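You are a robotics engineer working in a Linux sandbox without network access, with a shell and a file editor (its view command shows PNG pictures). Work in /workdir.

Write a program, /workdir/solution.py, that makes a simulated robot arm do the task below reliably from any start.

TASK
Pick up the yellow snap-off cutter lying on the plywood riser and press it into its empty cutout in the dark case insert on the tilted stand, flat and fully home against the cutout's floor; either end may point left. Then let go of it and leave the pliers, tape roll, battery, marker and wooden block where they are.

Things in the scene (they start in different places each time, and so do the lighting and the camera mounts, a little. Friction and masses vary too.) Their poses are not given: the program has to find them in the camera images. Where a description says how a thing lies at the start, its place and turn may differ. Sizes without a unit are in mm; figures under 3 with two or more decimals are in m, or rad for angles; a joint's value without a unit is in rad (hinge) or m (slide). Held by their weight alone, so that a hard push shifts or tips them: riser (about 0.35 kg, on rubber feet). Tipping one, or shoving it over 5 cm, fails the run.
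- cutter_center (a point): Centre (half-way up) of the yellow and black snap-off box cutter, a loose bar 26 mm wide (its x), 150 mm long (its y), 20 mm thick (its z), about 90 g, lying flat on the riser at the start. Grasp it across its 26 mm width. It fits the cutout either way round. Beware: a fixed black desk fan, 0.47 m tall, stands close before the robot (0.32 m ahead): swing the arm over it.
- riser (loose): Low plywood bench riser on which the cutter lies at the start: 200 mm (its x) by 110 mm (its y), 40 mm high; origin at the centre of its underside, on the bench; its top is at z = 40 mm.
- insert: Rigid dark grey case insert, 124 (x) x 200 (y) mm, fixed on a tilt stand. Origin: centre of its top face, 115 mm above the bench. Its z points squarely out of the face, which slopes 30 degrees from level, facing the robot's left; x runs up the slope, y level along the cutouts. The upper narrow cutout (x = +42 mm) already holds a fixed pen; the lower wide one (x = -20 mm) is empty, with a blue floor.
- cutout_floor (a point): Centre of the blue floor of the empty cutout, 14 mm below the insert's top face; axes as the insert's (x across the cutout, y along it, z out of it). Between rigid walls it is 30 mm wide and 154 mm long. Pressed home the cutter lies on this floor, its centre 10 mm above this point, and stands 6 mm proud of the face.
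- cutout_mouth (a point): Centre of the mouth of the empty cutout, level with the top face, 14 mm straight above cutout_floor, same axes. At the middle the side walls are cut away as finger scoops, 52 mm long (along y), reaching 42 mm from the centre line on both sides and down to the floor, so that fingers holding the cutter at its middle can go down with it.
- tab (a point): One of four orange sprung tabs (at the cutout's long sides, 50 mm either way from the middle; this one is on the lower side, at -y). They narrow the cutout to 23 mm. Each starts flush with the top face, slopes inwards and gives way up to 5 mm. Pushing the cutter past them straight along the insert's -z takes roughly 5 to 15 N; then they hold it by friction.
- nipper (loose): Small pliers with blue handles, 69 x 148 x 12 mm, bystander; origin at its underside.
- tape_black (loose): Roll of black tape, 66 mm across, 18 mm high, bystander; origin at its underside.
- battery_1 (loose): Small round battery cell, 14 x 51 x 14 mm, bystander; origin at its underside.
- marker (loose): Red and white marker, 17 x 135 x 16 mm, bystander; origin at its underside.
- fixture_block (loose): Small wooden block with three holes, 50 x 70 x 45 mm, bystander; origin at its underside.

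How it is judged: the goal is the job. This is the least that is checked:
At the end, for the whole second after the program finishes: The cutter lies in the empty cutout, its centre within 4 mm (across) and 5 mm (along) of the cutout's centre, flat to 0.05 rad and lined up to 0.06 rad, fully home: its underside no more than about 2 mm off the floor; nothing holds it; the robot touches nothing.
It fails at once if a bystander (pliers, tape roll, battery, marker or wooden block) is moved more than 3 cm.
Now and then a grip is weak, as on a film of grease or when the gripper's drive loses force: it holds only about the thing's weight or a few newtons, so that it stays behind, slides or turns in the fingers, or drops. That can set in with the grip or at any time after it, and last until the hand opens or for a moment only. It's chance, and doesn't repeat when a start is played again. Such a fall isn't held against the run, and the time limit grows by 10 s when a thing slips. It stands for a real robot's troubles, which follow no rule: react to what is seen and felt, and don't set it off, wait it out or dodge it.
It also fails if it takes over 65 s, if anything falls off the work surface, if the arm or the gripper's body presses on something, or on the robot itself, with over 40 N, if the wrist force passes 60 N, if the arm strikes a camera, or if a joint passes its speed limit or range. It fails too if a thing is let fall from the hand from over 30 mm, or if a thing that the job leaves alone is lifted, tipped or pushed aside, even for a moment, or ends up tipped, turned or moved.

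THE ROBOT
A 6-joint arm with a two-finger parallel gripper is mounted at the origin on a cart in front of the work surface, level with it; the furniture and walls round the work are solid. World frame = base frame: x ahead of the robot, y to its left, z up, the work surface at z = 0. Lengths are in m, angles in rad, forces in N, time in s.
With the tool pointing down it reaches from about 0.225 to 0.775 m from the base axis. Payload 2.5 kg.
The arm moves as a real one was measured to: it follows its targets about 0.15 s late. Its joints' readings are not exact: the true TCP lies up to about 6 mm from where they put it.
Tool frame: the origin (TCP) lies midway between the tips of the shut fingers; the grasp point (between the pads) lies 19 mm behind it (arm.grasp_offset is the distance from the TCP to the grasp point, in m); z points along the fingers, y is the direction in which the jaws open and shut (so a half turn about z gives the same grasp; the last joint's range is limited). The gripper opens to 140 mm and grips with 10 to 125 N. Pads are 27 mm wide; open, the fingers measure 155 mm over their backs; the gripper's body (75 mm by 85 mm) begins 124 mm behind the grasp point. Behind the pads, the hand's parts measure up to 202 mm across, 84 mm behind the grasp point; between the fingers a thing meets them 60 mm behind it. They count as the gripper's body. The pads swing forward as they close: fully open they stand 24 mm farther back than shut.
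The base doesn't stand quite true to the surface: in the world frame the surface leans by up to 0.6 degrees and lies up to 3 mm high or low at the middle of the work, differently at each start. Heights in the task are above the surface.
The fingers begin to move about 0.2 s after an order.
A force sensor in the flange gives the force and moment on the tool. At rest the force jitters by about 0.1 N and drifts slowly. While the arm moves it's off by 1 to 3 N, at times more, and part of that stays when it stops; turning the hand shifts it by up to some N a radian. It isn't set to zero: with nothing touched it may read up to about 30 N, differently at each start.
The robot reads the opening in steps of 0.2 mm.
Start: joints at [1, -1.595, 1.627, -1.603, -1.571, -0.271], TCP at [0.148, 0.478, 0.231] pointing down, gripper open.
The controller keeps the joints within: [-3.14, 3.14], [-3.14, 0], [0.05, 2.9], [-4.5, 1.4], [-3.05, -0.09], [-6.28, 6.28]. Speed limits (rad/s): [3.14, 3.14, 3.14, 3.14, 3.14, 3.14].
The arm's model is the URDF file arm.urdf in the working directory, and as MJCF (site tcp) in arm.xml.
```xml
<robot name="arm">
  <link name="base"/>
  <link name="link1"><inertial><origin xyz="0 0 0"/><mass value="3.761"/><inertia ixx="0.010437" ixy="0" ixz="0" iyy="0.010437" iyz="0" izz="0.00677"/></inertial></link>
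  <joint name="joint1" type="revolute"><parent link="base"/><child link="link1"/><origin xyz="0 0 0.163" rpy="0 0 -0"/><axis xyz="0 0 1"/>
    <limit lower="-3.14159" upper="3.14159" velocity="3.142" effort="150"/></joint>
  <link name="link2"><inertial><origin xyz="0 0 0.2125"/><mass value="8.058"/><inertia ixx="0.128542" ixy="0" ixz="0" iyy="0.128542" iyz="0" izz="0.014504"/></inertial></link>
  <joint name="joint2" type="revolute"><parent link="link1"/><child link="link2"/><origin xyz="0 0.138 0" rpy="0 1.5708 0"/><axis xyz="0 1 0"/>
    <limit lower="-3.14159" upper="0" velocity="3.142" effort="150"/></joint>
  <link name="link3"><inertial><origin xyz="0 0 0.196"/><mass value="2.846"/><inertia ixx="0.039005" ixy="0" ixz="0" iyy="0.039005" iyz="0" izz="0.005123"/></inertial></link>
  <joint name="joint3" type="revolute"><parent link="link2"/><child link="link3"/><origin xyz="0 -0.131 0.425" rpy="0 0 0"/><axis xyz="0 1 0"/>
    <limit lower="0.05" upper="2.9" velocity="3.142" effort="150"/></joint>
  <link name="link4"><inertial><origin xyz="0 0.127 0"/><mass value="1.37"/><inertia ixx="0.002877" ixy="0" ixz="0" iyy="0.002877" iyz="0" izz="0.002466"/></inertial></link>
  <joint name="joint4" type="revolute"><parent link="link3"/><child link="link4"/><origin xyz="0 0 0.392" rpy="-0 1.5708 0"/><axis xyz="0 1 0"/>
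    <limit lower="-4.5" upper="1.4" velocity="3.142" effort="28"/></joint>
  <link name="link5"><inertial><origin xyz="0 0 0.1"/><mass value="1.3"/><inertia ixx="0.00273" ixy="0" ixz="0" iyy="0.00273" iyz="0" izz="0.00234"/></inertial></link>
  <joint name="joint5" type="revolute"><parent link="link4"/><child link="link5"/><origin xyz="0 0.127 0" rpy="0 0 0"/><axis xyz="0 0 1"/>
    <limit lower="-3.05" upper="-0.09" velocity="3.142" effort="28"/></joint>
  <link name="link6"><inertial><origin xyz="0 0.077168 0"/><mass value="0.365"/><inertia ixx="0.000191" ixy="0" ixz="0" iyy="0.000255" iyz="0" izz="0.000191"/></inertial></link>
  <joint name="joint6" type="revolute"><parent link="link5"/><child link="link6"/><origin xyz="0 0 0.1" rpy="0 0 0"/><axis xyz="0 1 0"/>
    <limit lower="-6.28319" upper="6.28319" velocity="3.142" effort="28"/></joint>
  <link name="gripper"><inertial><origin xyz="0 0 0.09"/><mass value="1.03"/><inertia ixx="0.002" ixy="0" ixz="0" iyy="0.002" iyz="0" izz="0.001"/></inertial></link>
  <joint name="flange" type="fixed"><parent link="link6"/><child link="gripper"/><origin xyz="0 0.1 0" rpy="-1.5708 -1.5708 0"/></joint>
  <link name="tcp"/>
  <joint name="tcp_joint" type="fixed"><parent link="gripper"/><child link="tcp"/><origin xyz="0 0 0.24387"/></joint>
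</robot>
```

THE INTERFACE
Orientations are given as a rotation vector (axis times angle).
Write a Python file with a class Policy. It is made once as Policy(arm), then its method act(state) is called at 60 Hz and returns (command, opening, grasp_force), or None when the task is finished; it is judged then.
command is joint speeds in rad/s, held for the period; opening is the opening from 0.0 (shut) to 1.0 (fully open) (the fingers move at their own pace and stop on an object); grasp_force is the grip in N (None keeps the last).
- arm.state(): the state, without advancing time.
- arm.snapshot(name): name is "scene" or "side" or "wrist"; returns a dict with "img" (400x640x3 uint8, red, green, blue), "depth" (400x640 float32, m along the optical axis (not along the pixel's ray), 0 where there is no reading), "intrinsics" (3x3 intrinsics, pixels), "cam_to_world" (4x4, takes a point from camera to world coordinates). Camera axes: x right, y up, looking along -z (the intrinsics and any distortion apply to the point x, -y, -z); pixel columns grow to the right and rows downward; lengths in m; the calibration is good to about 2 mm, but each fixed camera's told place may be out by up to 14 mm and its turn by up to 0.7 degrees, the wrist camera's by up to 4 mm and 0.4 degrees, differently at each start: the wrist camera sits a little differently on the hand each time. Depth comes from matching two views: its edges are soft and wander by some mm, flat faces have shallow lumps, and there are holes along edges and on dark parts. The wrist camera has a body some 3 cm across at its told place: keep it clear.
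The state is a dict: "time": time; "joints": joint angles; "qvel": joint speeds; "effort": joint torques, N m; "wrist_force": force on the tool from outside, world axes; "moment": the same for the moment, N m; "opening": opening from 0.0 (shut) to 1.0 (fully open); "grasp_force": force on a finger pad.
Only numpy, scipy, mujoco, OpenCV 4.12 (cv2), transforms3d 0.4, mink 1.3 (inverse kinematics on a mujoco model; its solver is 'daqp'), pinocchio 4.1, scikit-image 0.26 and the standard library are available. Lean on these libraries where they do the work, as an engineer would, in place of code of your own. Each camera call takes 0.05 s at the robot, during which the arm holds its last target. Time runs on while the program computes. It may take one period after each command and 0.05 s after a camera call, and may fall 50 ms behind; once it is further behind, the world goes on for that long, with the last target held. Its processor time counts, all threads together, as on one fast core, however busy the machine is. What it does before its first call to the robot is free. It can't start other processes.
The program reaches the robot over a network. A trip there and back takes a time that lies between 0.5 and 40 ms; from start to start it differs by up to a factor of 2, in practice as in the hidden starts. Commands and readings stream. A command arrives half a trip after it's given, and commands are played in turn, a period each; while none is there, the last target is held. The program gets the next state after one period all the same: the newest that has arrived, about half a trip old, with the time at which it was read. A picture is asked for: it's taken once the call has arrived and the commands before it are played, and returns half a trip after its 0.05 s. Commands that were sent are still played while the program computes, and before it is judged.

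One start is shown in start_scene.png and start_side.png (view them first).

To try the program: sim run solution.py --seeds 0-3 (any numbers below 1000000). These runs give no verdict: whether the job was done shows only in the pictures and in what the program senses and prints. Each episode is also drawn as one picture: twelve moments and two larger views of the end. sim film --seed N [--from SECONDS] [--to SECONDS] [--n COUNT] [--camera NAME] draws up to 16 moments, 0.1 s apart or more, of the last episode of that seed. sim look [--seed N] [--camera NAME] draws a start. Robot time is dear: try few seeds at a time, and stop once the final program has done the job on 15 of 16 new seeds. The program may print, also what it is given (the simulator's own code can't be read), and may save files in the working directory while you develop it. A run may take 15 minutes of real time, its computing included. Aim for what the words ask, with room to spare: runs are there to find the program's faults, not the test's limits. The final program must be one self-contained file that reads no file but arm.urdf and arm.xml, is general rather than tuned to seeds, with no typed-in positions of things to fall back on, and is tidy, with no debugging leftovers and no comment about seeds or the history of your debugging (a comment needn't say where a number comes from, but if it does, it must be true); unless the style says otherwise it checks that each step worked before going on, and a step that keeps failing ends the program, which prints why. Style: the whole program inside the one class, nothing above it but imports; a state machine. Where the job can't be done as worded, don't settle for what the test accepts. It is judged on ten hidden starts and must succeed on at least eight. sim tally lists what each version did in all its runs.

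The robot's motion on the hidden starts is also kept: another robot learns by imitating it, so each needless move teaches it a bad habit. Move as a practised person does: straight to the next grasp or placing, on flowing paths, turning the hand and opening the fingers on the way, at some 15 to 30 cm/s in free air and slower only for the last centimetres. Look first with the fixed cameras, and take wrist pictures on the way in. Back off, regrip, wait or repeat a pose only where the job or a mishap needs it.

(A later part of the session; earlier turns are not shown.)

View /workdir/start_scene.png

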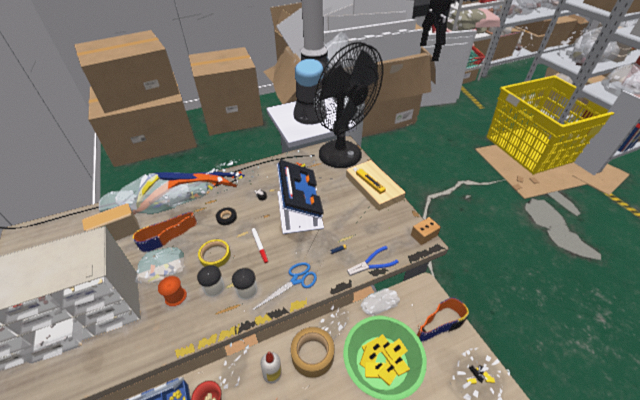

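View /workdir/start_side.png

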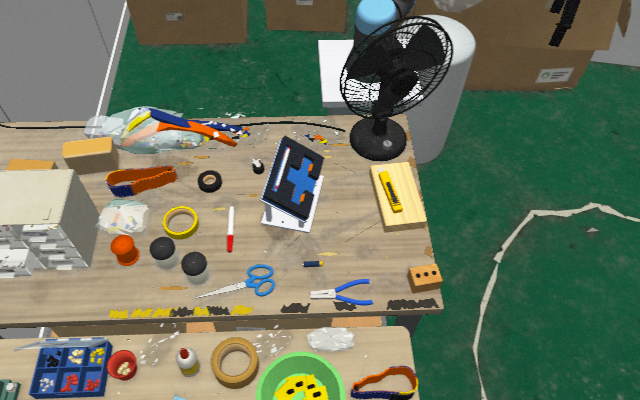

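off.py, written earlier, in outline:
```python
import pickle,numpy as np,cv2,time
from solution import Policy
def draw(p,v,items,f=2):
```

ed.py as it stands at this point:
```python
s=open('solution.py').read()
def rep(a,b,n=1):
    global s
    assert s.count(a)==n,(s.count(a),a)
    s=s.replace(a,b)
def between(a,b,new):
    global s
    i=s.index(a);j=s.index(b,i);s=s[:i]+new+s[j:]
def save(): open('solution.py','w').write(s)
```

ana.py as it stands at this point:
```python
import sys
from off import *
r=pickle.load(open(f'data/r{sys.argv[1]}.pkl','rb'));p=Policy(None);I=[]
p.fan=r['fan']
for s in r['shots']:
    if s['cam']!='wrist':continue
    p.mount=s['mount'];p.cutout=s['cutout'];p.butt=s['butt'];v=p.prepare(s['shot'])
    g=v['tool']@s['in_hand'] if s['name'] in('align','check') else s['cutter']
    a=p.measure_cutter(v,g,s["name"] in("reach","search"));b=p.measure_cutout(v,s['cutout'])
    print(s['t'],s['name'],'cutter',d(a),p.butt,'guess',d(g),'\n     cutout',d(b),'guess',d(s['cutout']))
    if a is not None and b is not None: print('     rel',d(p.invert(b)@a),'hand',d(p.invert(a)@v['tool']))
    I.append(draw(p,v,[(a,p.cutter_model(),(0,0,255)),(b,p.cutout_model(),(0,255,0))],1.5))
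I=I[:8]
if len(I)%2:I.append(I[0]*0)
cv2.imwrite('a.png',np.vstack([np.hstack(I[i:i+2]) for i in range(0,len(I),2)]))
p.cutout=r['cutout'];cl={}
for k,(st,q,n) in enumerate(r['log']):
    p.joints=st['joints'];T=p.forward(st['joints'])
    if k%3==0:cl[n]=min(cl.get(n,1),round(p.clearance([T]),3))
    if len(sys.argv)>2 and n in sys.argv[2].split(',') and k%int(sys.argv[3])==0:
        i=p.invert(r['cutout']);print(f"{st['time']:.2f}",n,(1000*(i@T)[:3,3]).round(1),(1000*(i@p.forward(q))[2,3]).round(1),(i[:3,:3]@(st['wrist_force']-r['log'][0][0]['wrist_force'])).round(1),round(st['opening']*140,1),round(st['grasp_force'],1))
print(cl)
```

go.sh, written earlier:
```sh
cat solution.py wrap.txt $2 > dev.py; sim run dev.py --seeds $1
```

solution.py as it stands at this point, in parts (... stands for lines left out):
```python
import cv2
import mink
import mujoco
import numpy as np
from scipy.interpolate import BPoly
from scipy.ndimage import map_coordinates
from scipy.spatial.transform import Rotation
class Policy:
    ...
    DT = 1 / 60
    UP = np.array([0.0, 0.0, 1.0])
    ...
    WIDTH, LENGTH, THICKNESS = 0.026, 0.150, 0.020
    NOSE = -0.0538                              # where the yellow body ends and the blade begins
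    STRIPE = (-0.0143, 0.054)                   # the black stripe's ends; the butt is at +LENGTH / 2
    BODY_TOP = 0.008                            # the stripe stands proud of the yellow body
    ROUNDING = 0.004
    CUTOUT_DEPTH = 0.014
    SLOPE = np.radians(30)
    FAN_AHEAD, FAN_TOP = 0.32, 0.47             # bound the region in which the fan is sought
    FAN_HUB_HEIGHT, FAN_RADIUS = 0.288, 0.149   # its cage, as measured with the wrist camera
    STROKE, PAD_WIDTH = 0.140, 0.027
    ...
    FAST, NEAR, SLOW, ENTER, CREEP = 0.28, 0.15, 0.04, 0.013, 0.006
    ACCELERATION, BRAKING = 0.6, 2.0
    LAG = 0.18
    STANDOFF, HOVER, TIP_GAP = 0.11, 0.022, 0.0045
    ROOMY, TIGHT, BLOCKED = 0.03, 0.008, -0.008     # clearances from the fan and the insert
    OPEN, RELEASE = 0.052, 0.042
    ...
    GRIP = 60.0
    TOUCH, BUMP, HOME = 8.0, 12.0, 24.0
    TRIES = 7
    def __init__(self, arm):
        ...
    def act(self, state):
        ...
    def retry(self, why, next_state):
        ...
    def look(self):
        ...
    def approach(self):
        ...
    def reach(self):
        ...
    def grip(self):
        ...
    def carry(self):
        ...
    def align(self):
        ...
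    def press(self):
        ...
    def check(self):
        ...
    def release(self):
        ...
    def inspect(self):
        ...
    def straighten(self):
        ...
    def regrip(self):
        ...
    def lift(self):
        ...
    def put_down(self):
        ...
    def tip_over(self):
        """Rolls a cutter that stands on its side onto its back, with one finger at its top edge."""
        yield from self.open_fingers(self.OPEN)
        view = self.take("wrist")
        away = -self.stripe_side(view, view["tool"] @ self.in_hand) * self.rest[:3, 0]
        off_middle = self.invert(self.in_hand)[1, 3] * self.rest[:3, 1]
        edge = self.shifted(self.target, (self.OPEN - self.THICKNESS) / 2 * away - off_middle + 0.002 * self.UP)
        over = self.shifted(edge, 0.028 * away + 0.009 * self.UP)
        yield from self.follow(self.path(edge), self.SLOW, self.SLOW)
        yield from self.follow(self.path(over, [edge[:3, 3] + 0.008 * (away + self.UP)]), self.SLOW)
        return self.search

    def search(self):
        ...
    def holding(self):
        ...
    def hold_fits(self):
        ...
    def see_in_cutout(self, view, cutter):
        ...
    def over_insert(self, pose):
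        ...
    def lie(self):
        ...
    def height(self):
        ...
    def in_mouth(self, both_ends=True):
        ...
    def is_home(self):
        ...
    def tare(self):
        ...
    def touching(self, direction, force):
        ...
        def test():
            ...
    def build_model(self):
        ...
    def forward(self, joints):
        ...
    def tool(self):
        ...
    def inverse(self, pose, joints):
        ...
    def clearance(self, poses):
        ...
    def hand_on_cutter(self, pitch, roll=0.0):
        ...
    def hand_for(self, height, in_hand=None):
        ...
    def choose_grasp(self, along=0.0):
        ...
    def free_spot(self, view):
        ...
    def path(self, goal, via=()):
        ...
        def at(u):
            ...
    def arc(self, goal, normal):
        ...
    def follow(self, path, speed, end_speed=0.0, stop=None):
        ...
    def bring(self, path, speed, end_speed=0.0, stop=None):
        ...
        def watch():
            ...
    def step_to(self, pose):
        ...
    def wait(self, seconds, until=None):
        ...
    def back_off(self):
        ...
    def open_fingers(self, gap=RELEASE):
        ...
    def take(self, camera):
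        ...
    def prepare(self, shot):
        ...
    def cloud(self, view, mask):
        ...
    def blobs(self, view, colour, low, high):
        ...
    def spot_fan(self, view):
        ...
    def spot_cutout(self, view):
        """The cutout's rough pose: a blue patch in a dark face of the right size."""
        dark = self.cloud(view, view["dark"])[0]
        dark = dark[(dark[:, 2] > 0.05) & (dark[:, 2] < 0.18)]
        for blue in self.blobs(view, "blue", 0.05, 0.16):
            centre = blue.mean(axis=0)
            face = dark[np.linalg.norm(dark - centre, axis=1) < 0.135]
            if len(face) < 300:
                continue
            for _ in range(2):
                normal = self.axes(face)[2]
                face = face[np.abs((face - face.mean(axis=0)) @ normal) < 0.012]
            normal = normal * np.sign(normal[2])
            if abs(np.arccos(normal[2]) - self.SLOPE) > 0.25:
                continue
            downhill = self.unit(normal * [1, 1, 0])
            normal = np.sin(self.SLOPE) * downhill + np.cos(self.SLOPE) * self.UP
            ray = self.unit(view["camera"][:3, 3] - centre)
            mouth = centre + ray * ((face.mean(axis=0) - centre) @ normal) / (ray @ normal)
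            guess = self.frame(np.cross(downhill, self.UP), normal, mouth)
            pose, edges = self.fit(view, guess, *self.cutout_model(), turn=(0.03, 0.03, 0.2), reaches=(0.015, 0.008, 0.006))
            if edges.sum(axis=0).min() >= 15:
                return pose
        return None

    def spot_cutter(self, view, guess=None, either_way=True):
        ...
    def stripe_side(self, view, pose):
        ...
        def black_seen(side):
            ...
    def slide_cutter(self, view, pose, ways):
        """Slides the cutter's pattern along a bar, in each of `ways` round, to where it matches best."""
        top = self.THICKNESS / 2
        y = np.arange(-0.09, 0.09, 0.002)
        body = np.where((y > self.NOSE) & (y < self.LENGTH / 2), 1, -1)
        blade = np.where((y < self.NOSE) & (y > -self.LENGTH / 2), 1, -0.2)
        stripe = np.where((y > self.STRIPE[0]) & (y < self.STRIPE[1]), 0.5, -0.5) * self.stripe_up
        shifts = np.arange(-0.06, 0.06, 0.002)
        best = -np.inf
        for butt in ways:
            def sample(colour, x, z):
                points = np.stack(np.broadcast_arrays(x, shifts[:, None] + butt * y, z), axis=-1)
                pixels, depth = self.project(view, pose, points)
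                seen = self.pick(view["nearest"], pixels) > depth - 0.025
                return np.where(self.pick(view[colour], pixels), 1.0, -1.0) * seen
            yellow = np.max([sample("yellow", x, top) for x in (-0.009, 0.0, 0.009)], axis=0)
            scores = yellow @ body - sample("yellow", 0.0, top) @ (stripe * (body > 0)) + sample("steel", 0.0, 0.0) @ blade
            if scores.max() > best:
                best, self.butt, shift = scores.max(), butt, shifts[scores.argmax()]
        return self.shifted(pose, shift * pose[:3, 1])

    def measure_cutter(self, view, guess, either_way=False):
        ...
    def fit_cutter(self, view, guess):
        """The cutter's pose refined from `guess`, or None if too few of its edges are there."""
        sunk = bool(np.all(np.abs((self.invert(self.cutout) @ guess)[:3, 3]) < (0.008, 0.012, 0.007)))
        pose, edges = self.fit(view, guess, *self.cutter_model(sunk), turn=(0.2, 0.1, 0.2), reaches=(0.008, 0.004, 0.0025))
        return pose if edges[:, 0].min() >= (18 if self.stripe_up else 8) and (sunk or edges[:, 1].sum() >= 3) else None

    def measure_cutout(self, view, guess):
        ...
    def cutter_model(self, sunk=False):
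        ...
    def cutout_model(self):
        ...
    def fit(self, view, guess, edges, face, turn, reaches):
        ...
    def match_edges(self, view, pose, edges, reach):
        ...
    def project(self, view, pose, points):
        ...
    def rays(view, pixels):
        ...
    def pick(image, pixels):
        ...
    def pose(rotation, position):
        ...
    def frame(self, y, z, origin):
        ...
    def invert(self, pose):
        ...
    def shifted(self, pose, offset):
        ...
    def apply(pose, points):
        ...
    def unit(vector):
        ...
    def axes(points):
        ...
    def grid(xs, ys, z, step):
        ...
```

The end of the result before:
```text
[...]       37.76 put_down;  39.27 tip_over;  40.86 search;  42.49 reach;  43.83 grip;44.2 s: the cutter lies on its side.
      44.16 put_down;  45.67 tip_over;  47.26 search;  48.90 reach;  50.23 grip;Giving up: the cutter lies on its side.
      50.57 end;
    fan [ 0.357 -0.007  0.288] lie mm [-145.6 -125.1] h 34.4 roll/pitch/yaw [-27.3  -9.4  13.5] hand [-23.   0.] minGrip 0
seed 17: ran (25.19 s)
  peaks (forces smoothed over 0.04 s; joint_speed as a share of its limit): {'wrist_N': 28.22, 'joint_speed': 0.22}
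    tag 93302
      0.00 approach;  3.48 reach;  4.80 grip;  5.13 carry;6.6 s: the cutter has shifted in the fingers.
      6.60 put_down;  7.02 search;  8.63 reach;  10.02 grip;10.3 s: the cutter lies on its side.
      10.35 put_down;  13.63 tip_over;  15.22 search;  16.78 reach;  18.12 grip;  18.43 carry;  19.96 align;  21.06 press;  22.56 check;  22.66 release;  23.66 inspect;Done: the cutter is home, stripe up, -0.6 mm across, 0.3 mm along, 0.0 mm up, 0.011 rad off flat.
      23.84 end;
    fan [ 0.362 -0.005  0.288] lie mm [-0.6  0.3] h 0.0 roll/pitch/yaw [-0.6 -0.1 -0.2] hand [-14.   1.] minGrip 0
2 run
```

```bash
cd /workdir; python - <<'E'
from off import *
r=pickle.load(open(f'data/r13690.pkl','rb'));p=Policy(None)
S=[s for s in r['shots'] if s['name'] in('reach','tip_over')][2:10]
I=[cv2.resize(s['shot']['img'][:320,200:400,::-1],None,fx=2.2,fy=2.2) for s in S]
cv2.imwrite('b.png',np.vstack([np.hstack(I[:4]),np.hstack(I[4:])]))
rest=[s for s in r['shots'] if s['name']=='align'][0]['cutter']
for s in S:
    p.mount=s['mount'];v=p.prepare(s['shot'])
    if s['name']=='tip_over':print(p.stripe_side(v,v['tool']@s['in_hand']),d(p.invert(rest)@v['tool']@s['in_hand']))
    else: print('   reach',d(p.invert(rest)@p.spot_cutter(v,s['cutter'])))
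for k,(st,q,n) in enumerate(r['log']):
    if n=='tip_over' and k%10==0 and st['time']<22: print(round(st['time'],2),((p.invert(rest)@p.forward(st['joints']))[:3,3]*1e3).round(1),st['wrist_force'].round(1),round(st['opening']*140,1))
E
sim film --seed 5 --from 20.3 --to 21.9 --n 12 --camera wrist
```

View /workdir/b.png

```text
-1 [ 0.  -0.   9.6 90.   0.   0. ]
   reach [24.2 -2.8  8.5 84.8 -0.1 -0. ]
-1 [-0.   0.   8.7 90.   0.   0. ]
   reach [28.4  1.   8.4 81.9 -0.6 -0. ]
-1 [ 0.   0.1  8.6 90.   0.   0. ]
   reach [26.7 -0.5  8.5 82.2 -0.7 -0. ]
-1 [ 0.   0.1  8.7 90.   0.   0. ]
   reach [26.1 -1.3  8.4 82.1 -0.7 -0. ]
12.97 [ 0.2 40.3  8.2] [ 3.  -9.  12.4] 16.4
13.13 [ 0.2 40.2  8.3] [  7.2 -10.8  -2.6] 30.3
13.35 [ 0.3 40.   8.4] [  7.7 -10.8  -2.5] 51.9
13.52 [ 1.8 36.   8.5] [  7.4 -10.8  -2.7] 51.9
13.68 [ 4.2 30.1  8.9] [  7.6 -11.2  -2.8] 51.9
13.85 [ 6.7 24.   9.2] [  7.9 -11.1  -2.1] 51.9
14.02 [ 9.1 17.8  9.5] [  8.4 -10.5  -2.2] 51.9
14.18 [11.6 11.6  9.8] [ 7.6 -9.6 -2.1] 51.9
14.35 [14.   5.4 10.1] [  7.7 -10.8  -3.4] 51.9
14.52 [17.   0.8 11.3] [ 7.3 -9.6 -2.5] 51.9
14.68 [22.1  0.1 14.4] [  7.5 -10.6  -2.1] 51.9
14.85 [28.2 -0.  16.8] [  7.4 -10.2  -1.8] 51.9
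15.02 [34.7 -0.  18.3] [ 7.8 -9.1 -1.8] 51.9
20.12 [0.  0.2 8.8] [  6.5 -11.   14. ] 16.2
20.29 [0.  0.2 8.9] [  8.  -11.7  -3. ] 26.1
20.51 [0.2 0.2 8.9] [  8.4 -11.6  -3. ] 51.9
20.68 [3.9 0.1 9.4] [  8.2 -12.1  -3.5] 51.9
20.84 [10.1  0.1 10.2] [  8.8 -11.4  -3.3] 51.9
21.01 [16.2 -0.  11.8] [  8.9 -11.7  -3.1] 51.9
21.18 [21.9  0.  15. ] [  9.4 -11.5  -2.1] 51.9
21.34 [28.1  0.  17.4] [  9.4 -10.2  -2.1] 51.9
21.51 [34.5  0.  18.9] [  8.4 -11.   -3.8] 51.9
picture: /workdir/pics/part_0_5.png
```

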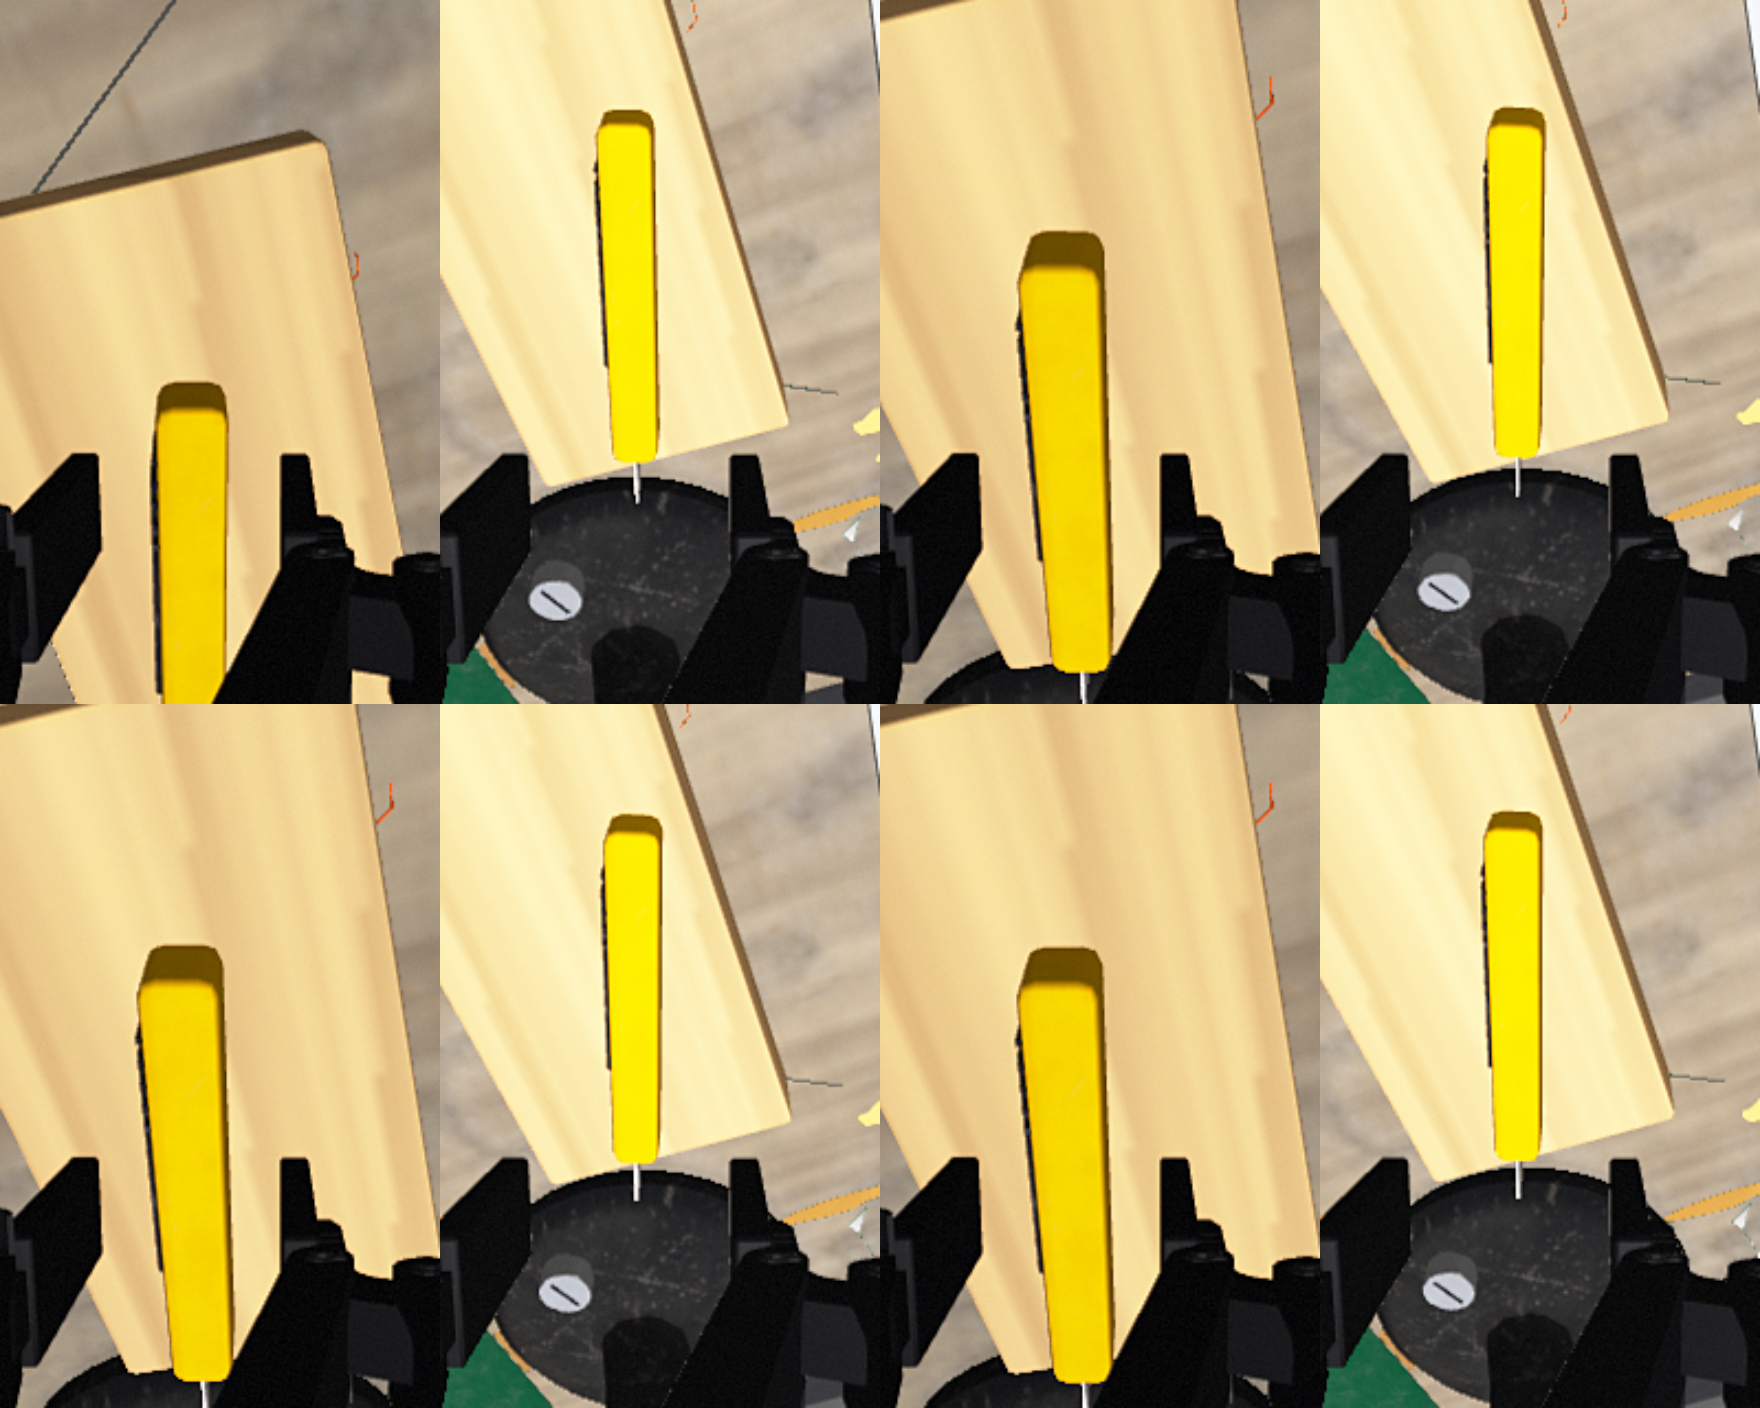

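```bash
cd /workdir; python - <<'E'
from ed import *
rep("off_middle + 0.002 * self.UP","off_middle + 0.008 * self.UP")
rep("0.028 * away + 0.009 * self.UP","0.026 * away + 0.007 * self.UP")
rep("[edge[:3, 3] + 0.008 * (away + self.UP)]","[edge[:3, 3] + 0.009 * away + 0.006 * self.UP]")
rep('''self.cutout_model(), turn=(0.03, 0.03, 0.2), reaches=(0.015''','''self.cutout_model(), turn=(0.03, 0.03, 0.2),
                                   reaches=(0.015''')
rep('''self.cutter_model(sunk), turn=(0.2, 0.1, 0.2), reaches''','''self.cutter_model(sunk), turn=(0.2, 0.1, 0.2),
                               reaches''')
rep('''scores = yellow @ body - sample("yellow", 0.0, top) @ (stripe * (body > 0)) + sample("steel", 0.0, 0.0) @ blade''','''scores = (yellow @ body + sample("steel", 0.0, 0.0) @ blade
                      - sample("yellow", 0.0, top) @ (stripe * (body > 0)))''')
save()
E
sh go.sh 5,17 inj.txt | grep -v -e printed -e drawn
```

```text
seed 5: ran (25.06 s)
  peaks (forces smoothed over 0.04 s; joint_speed as a share of its limit): {'wrist_N': 29.67, 'joint_speed': 0.28}
    tag 13690
      0.00 approach;  3.45 reach;  4.80 grip;  5.13 carry;6.5 s: the cutter has shifted in the fingers.
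      6.50 put_down;  6.88 search;  8.73 reach;  10.13 grip;10.5 s: the cutter lies on its side.
      10.47 put_down;  12.78 tip_over;  15.00 search;  16.76 reach;  18.12 grip;  18.43 carry;  19.77 align;  20.86 press;  22.41 check;  22.52 release;  23.52 inspect;Done: the cutter is home, stripe up, -0.2 mm across, 0.5 mm along, 0.1 mm up, 0.006 rad off flat.
      23.71 end;
    fan [ 0.357 -0.007  0.288] lie mm [-0.2  0.5] h 0.1 roll/pitch/yaw [-0.4 -0.1 -0.2] hand [-17.   0.] minGrip 0
seed 17: ran (23.57 s)
  peaks (forces smoothed over 0.04 s; joint_speed as a share of its limit): {'wrist_N': 30.3, 'joint_speed': 0.31}
    tag 93302
      0.00 approach;  3.48 reach;  4.80 grip;  5.13 carry;6.6 s: the cutter has shifted in the fingers.
      6.60 put_down;  7.02 search;  8.98 reach;  10.33 grip;10.6 s: this hold does not fit the cutout.
      10.63 put_down;  13.53 search;  15.47 reach;  16.82 grip;  17.12 carry;  18.57 align;  19.71 press;  20.93 check;  21.04 release;  22.04 inspect;Done: the cutter is home, stripe down, -0.6 mm across, 0.0 mm along, 0.0 mm up, 0.008 rad off flat.
      22.23 end;
    fan [ 0.362 -0.005  0.288] lie mm [-0.6  0. ] h 0.0 roll/pitch/yaw [-0.5  0.1 -0.2] hand [-11.   2.] minGrip 0
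2 run
```

```bash
cd /workdir; sim run solution.py --seeds 100-107 | grep -v printed
```

```text
seed 100: ran (12.0 s)
  peaks (forces smoothed over 0.04 s; joint_speed as a share of its limit): {'wrist_N': 15.8, 'joint_speed': 0.2}
    Done: the cutter is home, stripe up, -0.4 mm across, 0.1 mm along, 0.9 mm up, 0.011 rad off flat.
seed 101: ran (11.63 s)
  peaks (forces smoothed over 0.04 s; joint_speed as a share of its limit): {'wrist_N': 31.58, 'joint_speed': 0.2}
    Done: the cutter is home, stripe up, -0.3 mm across, 0.3 mm along, 0.1 mm up, 0.007 rad off flat.
seed 102: ran (11.43 s)
  peaks (forces smoothed over 0.04 s; joint_speed as a share of its limit): {'wrist_N': 27.22, 'joint_speed': 0.21}
    Done: the cutter is home, stripe up, -0.4 mm across, 1.2 mm along, -0.0 mm up, 0.017 rad off flat.
seed 103: ran (11.83 s)
  peaks (forces smoothed over 0.04 s; joint_speed as a share of its limit): {'wrist_N': 30.69, 'joint_speed': 0.22}
    Done: the cutter is home, stripe up, -0.6 mm across, -0.1 mm along, 0.2 mm up, 0.005 rad off flat.
seed 104: ran (11.37 s)
  peaks (forces smoothed over 0.04 s; joint_speed as a share of its limit): {'wrist_N': 28.1, 'joint_speed': 0.28}
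    Done: the cutter is home, stripe up, -0.6 mm across, 0.2 mm along, 0.1 mm up, 0.001 rad off flat.
seed 105: ran (11.15 s)
  peaks (forces smoothed over 0.04 s; joint_speed as a share of its limit): {'wrist_N': 31.07, 'joint_speed': 0.24}
    Done: the cutter is home, stripe up, -0.6 mm across, -0.2 mm along, 0.1 mm up, 0.011 rad off flat.
seed 106: ran (11.68 s)
  peaks (forces smoothed over 0.04 s; joint_speed as a share of its limit): {'wrist_N': 29.36, 'joint_speed': 0.22}
    Done: the cutter is home, stripe up, -0.6 mm across, 0.3 mm along, 0.1 mm up, 0.025 rad off flat.
seed 107: ran (11.2 s)
  peaks (forces smoothed over 0.04 s; joint_speed as a share of its limit): {'wrist_N': 29.42, 'joint_speed': 0.2}
    Done: the cutter is home, stripe up, -0.5 mm across, 0.8 mm along, -0.0 mm up, 0.013 rad off flat.
seed 100 drawn, picture: /workdir/pics/film_52_100.png
seed 101 drawn, picture: /workdir/pics/film_52_101.png
seed 102 drawn, picture: /workdir/pics/film_52_102.png
seed 103 drawn, picture: /workdir/pics/film_52_103.png
seed 104 drawn, picture: /workdir/pics/film_52_104.png
seed 105 drawn, picture: /workdir/pics/film_52_105.png
seed 106 drawn, picture: /workdir/pics/film_52_106.png
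seed 107 drawn, picture: /workdir/pics/film_52_107.png
8 run
```

View /workdir/pics/film_52_100.png

```bash
cd /workdir; sh go.sh 100 | tee o.txt; python ana.py $(grep -o 'tag [0-9]*' o.txt | cut -c5-) press,check 8
```

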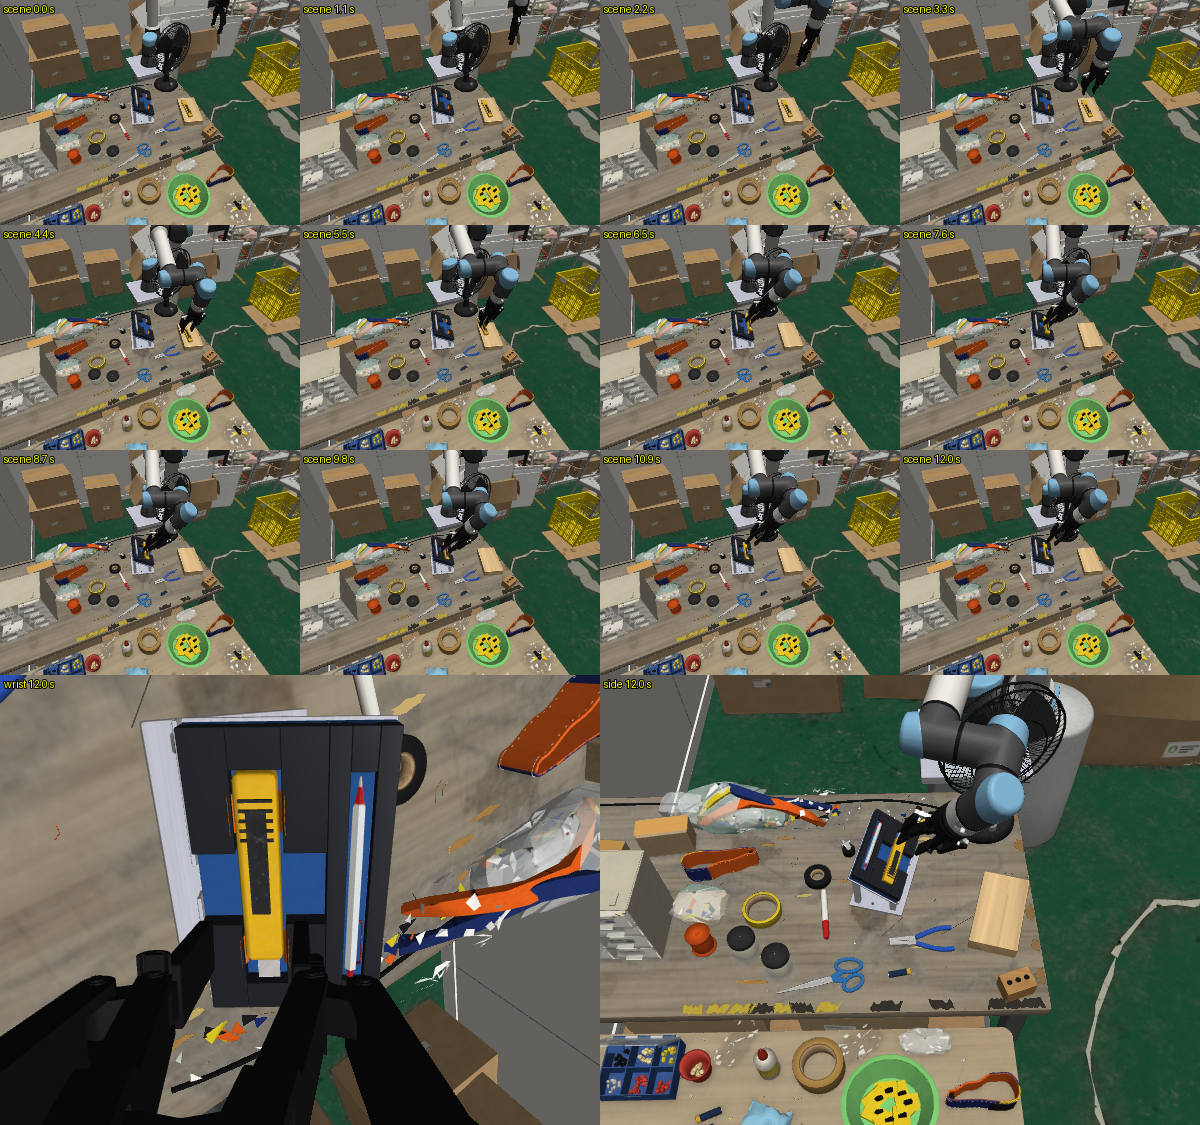

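```text
seed 100: ran (12.0 s)
  peaks (forces smoothed over 0.04 s; joint_speed as a share of its limit): {'wrist_N': 15.72, 'joint_speed': 0.2}
  printed:
    tag 88935
      0.00 approach;  3.25 reach;  4.57 grip;  4.90 carry;  6.38 align;  7.48 press;  9.37 check;  9.47 release;  10.47 inspect;Done: the cutter is home, stripe up, -0.4 mm across, 0.3 mm along, 1.0 mm up, 0.019 rad off flat.
      10.65 end;
    fan [0.353 0.01  0.288] lie mm [-0.4  0.3] h 1.0 roll/pitch/yaw [-0.6  0.9 -0.1] hand [-17.   1.] minGrip 19
seed 100 drawn, picture: /workdir/pics/film_53_100.png
1 run
3.25 reach cutter [613.2 -20.4  51.4  -9.8   0.2  -0.8] 1 guess [613.2 -26.   49.8  -9.   -5.    0. ] 
     cutout None guess [ 515.3 -247.3  105.7  -14.7   -0.4   29.6]
6.3833 align cutter [ 520.6 -217.8  141.   -14.4   -0.1   28.7] 1 guess [ 523.  -217.7  141.1  -14.6   -0.5   29.4] 
     cutout [ 514.3 -240.1  107.9  -15.5    0.6   30.5] guess [ 515.3 -241.7  107.3  -14.7   -0.4   29.6]
     rel [-3.1  0.4 40.3 91.3  0.  -1.8] hand [ -0.5   2.4  -1.   -0.    0.6 -17.4]
9.4667 check cutter [ 512.  -241.   104.3  -15.4    1.1   30.1] 1 guess [ 513.3 -244.3  100.   -15.5    0.6   30.5] 
     cutout [ 513.9 -239.3  107.4  -15.2    0.4   30.5] guess [ 514.3 -240.1  107.9  -15.5    0.6   30.5]
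     rel [ 0.2 -1.3 -3.8 89.4  0.4 -0.4] hand [ -0.2   4.4  -6.2   0.2   1.1 -17.9]
10.65 inspect cutter [ 514.3 -240.6  104.7  -14.5    1.1   29.9] 1 guess [ 512.  -241.   104.3  -15.4    1.1   30.1] 
     cutout [ 514.3 -239.4  107.5  -15.     0.3   30.5] guess [ 513.9 -239.3  107.4  -15.2    0.4   30.5]
     rel [-0.4  0.3 -3.  90.1  0.9 -0.6] hand [ -0.2   3.5  62.1  -0.6   1.3 -18.3]
7.53 press [0.1 2.5 6. ] 4.1 [-2.  -4.4  4.4] 24.9 19.1
7.67 press [0.1 2.6 4.5] 2.4 [-2.  -4.4  5.2] 24.9 19.1
7.80 press [0.1 2.6 2.8] 0.7 [-2.2 -4.3  5.4] 24.9 19.1
7.93 press [0.1 2.6 1.1] -1.1 [-1.9 -4.   5. ] 25.1 19.1
8.07 press [ 0.   2.6 -0.7] -2.8 [-3.6 -4.4  6.5] 21.2 93.7
8.20 press [-0.1  2.6 -2.3] -4.2 [-3.1 -4.1  7.2] 21.2 93.7
8.33 press [-0.   2.6 -3.7] -5.0 [-2.5 -4.   6.1] 21.2 93.9
8.47 press [ 0.   2.6 -4.6] -5.8 [-3.1 -4.6  7.2] 21.2 93.9
8.60 press [ 0.   2.6 -5.5] -6.6 [-2.9 -3.7  4.5] 21.2 93.5
8.73 press [-0.   2.5 -6.4] -7.4 [-3.  -3.9  4.7] 21.2 93.5
8.87 press [-0.   2.5 -7.2] -8.2 [-2.9 -4.2  3.8] 21.2 93.6
9.00 press [-0.   2.5 -8. ] -9.0 [-2.9 -4.3  4.8] 21.2 93.6
9.13 press [-0.   2.5 -8.8] -9.8 [-2.7 -5.   4.9] 21.2 93.6
9.27 press [-0.   2.6 -9.5] -10.6 [-2.9 -3.7  9.6] 21.2 94.0
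9.40 check [ 0.   2.7 -9.9] -11.0 [-3.  -3.9 16.1] 21.2 96.2
{'approach': 0.068, 'reach': 0.025, 'grip': 0.023, 'carry': 0.023, 'align': 0.048, 'press': 0.044, 'check': 0.043, 'release': 0.043, 'inspect': 0.061, 'end': 0.063}
```

```bash
cd /workdir; python ana.py 88935 grip,carry,align,press,release 2 | awk '$1>4.8 && $1<10 && $2!="reach"' | awk '{k=$(NF-1)" "int($NF/2)} k!=l || NR%8==0 {print} {l=k}'; sim tally | tail -20
```

```text
6.3833 align cutter [ 520.6 -217.8  141.   -14.4   -0.1   28.7] 1 guess [ 523.  -217.7  141.1  -14.6   -0.5   29.4] 
9.4667 check cutter [ 512.  -241.   104.3  -15.4    1.1   30.1] 1 guess [ 513.3 -244.3  100.   -15.5    0.6   30.5] 
4.82 grip [-233.7   38.3   70.5] 70.4 [-0.3 -4.5  2.6] 42.1 0.0
4.85 grip [-233.7   38.3   70.5] 70.4 [-0.5 -4.5  3. ] 33.8 0.0
4.88 grip [-233.8   38.3   70.4] 70.4 [ 3.  -4.3  6.5] 25.5 5.2
4.92 carry [-233.5   38.6   70.8] 70.8 [-0.  -3.3  4.3] 22.4 59.9
4.95 carry [-233.5   38.6   70.7] 71.8 [ 2.  -4.3  6.3] 22.4 60.3
4.98 carry [-233.5   38.5   70.8] 73.4 [ 0.6 -3.7  3.8] 22.4 60.1
5.02 carry [-233.4   38.4   70.9] 75.4 [-0.8 -4.8  1.1] 22.4 59.8
5.25 carry [-223.7   37.9   83. ] 98.8 [-1.  -4.6 -0.6] 22.4 59.8
5.52 carry [-177.9   33.5  105.8] 108.7 [-2.4 -4.8  1.6] 22.4 59.8
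5.78 carry [-114.    23.7  102.7] 92.1 [-1.7 -3.5  2.1] 22.4 59.8
6.05 carry [-52.8  12.9  79.1] 60.0 [ 0.2 -4.4  4.9] 22.4 59.8
6.32 carry [-8.2  4.2 46.2] 31.5 [-1.  -5.4  4.6] 22.4 59.8
6.47 align [ 0.3  2.2 33.3] 27.7 [-2.1 -4.4  2.7] 24.7 22.2
6.50 align [ 0.9  2.  31.8] 26.5 [-1.  -4.3  3.4] 24.9 20.0
6.53 align [ 1.2  2.  30.6] 25.4 [-0.5 -4.6  2.7] 24.9 19.4
6.63 align [ 1.4  2.2 27.2] 22.1 [-1.2 -4.3  3.6] 24.9 19.1
6.90 align [ 0.4  2.4 18.1] 12.3 [-1.9 -4.9  3. ] 24.9 19.1
7.17 align [ 0.2  2.5 10.9] 8.7 [-1.  -4.5  2.4] 24.9 19.1
7.43 align [0.2 2.5 7.3] 5.3 [-2.5 -4.9  3. ] 24.9 19.1
7.70 press [0.1 2.6 4.1] 2.0 [-2.4 -3.9  5.2] 24.9 19.1
7.90 press [0.1 2.6 1.5] -0.6 [-1.4 -4.2  4.8] 25.1 19.1
7.97 press [0.1 2.6 0.6] -1.5 [-2.2 -3.9  5.1] 25.1 19.1
8.07 press [ 0.   2.6 -0.7] -2.8 [-3.6 -4.4  6.5] 21.2 93.7
8.23 press [-0.1  2.6 -2.7] -4.4 [-3.6 -3.7  7.9] 21.2 93.8
8.50 press [ 0.   2.6 -4.8] -6.0 [-2.8 -4.2  6.3] 21.2 93.7
8.77 press [-0.   2.5 -6.6] -7.6 [-3.2 -3.8  4.4] 21.2 93.6
9.03 press [-0.   2.5 -8.2] -9.2 [-2.8 -4.3  5.5] 21.2 93.6
9.27 press [-0.   2.6 -9.5] -10.6 [-2.9 -3.7  9.6] 21.2 94.0
9.30 press [-0.   2.6 -9.6] -10.8 [-2.6 -3.6 10.5] 21.2 94.2
9.47 release [ -0.    2.7 -10. ] -10.8 [-2.9 -4.5 18.5] 21.2 97.2
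9.68 release [-0.2  2.7 -9.8] -10.0 [-2.5 -4.6 10.7] 21.2 95.5
9.72 release [-0.2  2.7 -9.7] -10.0 [-2.2 -4.5 10.3] 21.2 95.2
9.75 release [-0.2  2.6 -9.8] -10.0 [-1.6 -4.6  2.9] 27.2 0.0
9.78 release [-0.1  2.6 -9.9] -9.8 [-1.5 -4.5  3.4] 35.3 0.0
9.82 release [ -0.    2.7 -10. ] -9.0 [-1.3 -4.4  3.6] 41.1 0.0
9.85 release [ -0.    2.7 -10. ] -7.5 [-1.4 -4.6  3.1] 41.9 0.0
9.88 release [-0.   2.6 -9.8] -5.3 [-1.1 -4.5  2.9] 42.1 0.0
9.98 release [-0.1  2.5 -7.2] 5.2 [-1.1 -5.1  2.6] 42.1 0.0
versions 1-2: 10 runs
version 3, dev.py: 1 runs, on seeds 0; peak wrist force 27 N, highest fall 0 mm, largest shift of a thing to be left alone 0 mm
version 4, dev.py: 3 runs, on seeds 1-3; peak wrist force 33 N, highest fall 1 mm, largest shift of a thing to be left alone 0 mm
version 5, dev.py: 2 runs, on seeds 1-2; peak wrist force 33 N, highest fall 0 mm, largest shift of a thing to be left alone 0 mm
version 6, dev.py: 4 runs, on seeds 1-2,4-5; peak wrist force 30 N, highest fall 0 mm, largest shift of a thing to be left alone 0 mm
version 7, dev.py: 4 runs, on seeds 1-2,4-5; peak wrist force 30 N, highest fall 49 mm, largest shift of a thing to be left alone 1 mm
version 8, dev.py: 8 runs, on seeds 10-17; peak wrist force 45 N, highest fall 0 mm, largest shift of a thing to be left alone 0 mm
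version 9, dev.py: 5 runs, on seeds 5,10-11,16-17; peak wrist force 33 N, highest fall 65 mm, largest shift of a thing to be left alone 6 mm
version 10, dev.py: 3 runs, on seeds 4-5,17; peak wrist force 31 N, highest fall 40 mm, largest shift of a thing to be left alone 7 mm
version 11, dev.py: 2 runs, on seeds 5,17; peak wrist force 28 N, highest fall 40 mm, largest shift of a thing to be left alone 8 mm
version 12, dev.py: 2 runs, on seeds 5,17; peak wrist force 30 N, highest fall 46 mm, largest shift of a thing to be left alone 12 mm
version 13, solution.py as it stands: 8 runs, on seeds 100-107; peak wrist force 32 N, highest fall 0 mm, largest shift of a thing to be left alone 0 mm
version 14, dev.py: 1 runs, on seeds 100; peak wrist force 16 N, highest fall 0 mm, largest shift of a thing to be left alone 0 mm
```

```bash
cd /workdir; python - <<'E'
from off import *
p=Policy(None);I=[]
for f in('13690','93302','44369'):
    r=pickle.load(open(f'data/r{f}.pkl','rb'));print(f);z=None;last=None
    for k,(st,q,n) in enumerate(r['log']):
        if n!=last and n=='reach': z=st['wrist_force']
        last=n
        if z is not None and k%3==0 and n in('reach','grip','put_down','search','tip_over','carry'):
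            F=st['wrist_force']-z
            if np.hypot(*F[:2])>5 or abs(F[2])>9: print(round(st['time'],2),n,(p.forward(st['joints'])[:3,3]*1e3).round(),F.round(1))
    S=[s for s in r['shots'] if s['name']=='reach'];row=[]
    for s in S[:3]:
        p.mount=s['mount'];v=p.prepare(s['shot']);u,w=np.meshgrid(np.linspace(.1,-.25,350),np.linspace(.8,.35,450));P=np.dstack([w,u,0*u+.04])
        row.append(cv2.remap(v['rgb'][...,::-1].copy(),p.project(v,np.eye(4),P)[0].astype('f4'),None,1));row[-1][::50]//=2;row[-1][:,::50]//=2
    I.append(np.hstack(row))
cv2.imwrite('b.png',np.vstack(I))
E
```

View /workdir/b.png

```text
13690
6.15 carry [ 560. -173.  138.] [ 1.3  4.9 -0.9]
6.4 carry [ 584. -220.  136.] [ 2.1  6.  -2.7]
6.5 put_down [ 588. -231.  131.] [ 3.5  3.6 -1.3]
6.85 put_down [ 586. -231.  131.] [ 3.   4.5 -2.7]
6.95 search [ 582. -224.  134.] [ 2.1  5.1 -1.5]
7.5 search [ 584. -228.  137.] [ 3.1  4.3 -1.8]
8.25 search [ 588. -219.  156.] [ 2.4  5.8 -0.4]
8.3 search [ 589. -216.  154.] [2.2 4.9 0.3]
10.45 grip [ 646. -170.   16.] [-5.3  3.2 15.7]
12.8 tip_over [540. -83.  57.] [-3.5  0.9 11.5]
12.85 tip_over [540. -83.  56.] [-6.1  2.1 17.5]
12.9 tip_over [540. -83.  57.] [-5.2  1.6 11.9]
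18.41 grip [ 486. -102.   48.] [ 1.6  2.4 20.9]
19.36 carry [ 545. -171.  138.] [ 1.3  6.2 -2.2]
19.46 carry [ 559. -189.  142.] [ 0.9  5.5 -2.5]
19.51 carry [ 566. -197.  143.] [ 0.6  5.2 -4. ]
19.56 carry [ 573. -205.  143.] [ 0.6  5.6 -2.7]
19.61 carry [ 579. -213.  142.] [ 1.7  6.7 -3.2]
19.66 carry [ 584. -220.  141.] [ 0.9  7.2 -3.1]
19.71 carry [ 588. -226.  139.] [ 1.4  6.7 -3.6]
19.76 carry [ 591. -231.  137.] [ 1.2  6.2 -3.9]
93302
13.55 search [ 585. -116.   53.] [-3.2  2.9 10.6]
13.6 search [ 585. -116.   53.] [-4.9  3.6 15.3]
13.65 search [ 585. -116.   53.] [-4.   2.9 10.1]
17.1 grip [549. -99.  52.] [-1.5  1.7 19.1]
44369
13.25 search [617. -45.  58.] [-0.8  2.   9. ]
13.3 search [617. -45.  58.] [-1.6  1.9 10.7]
```

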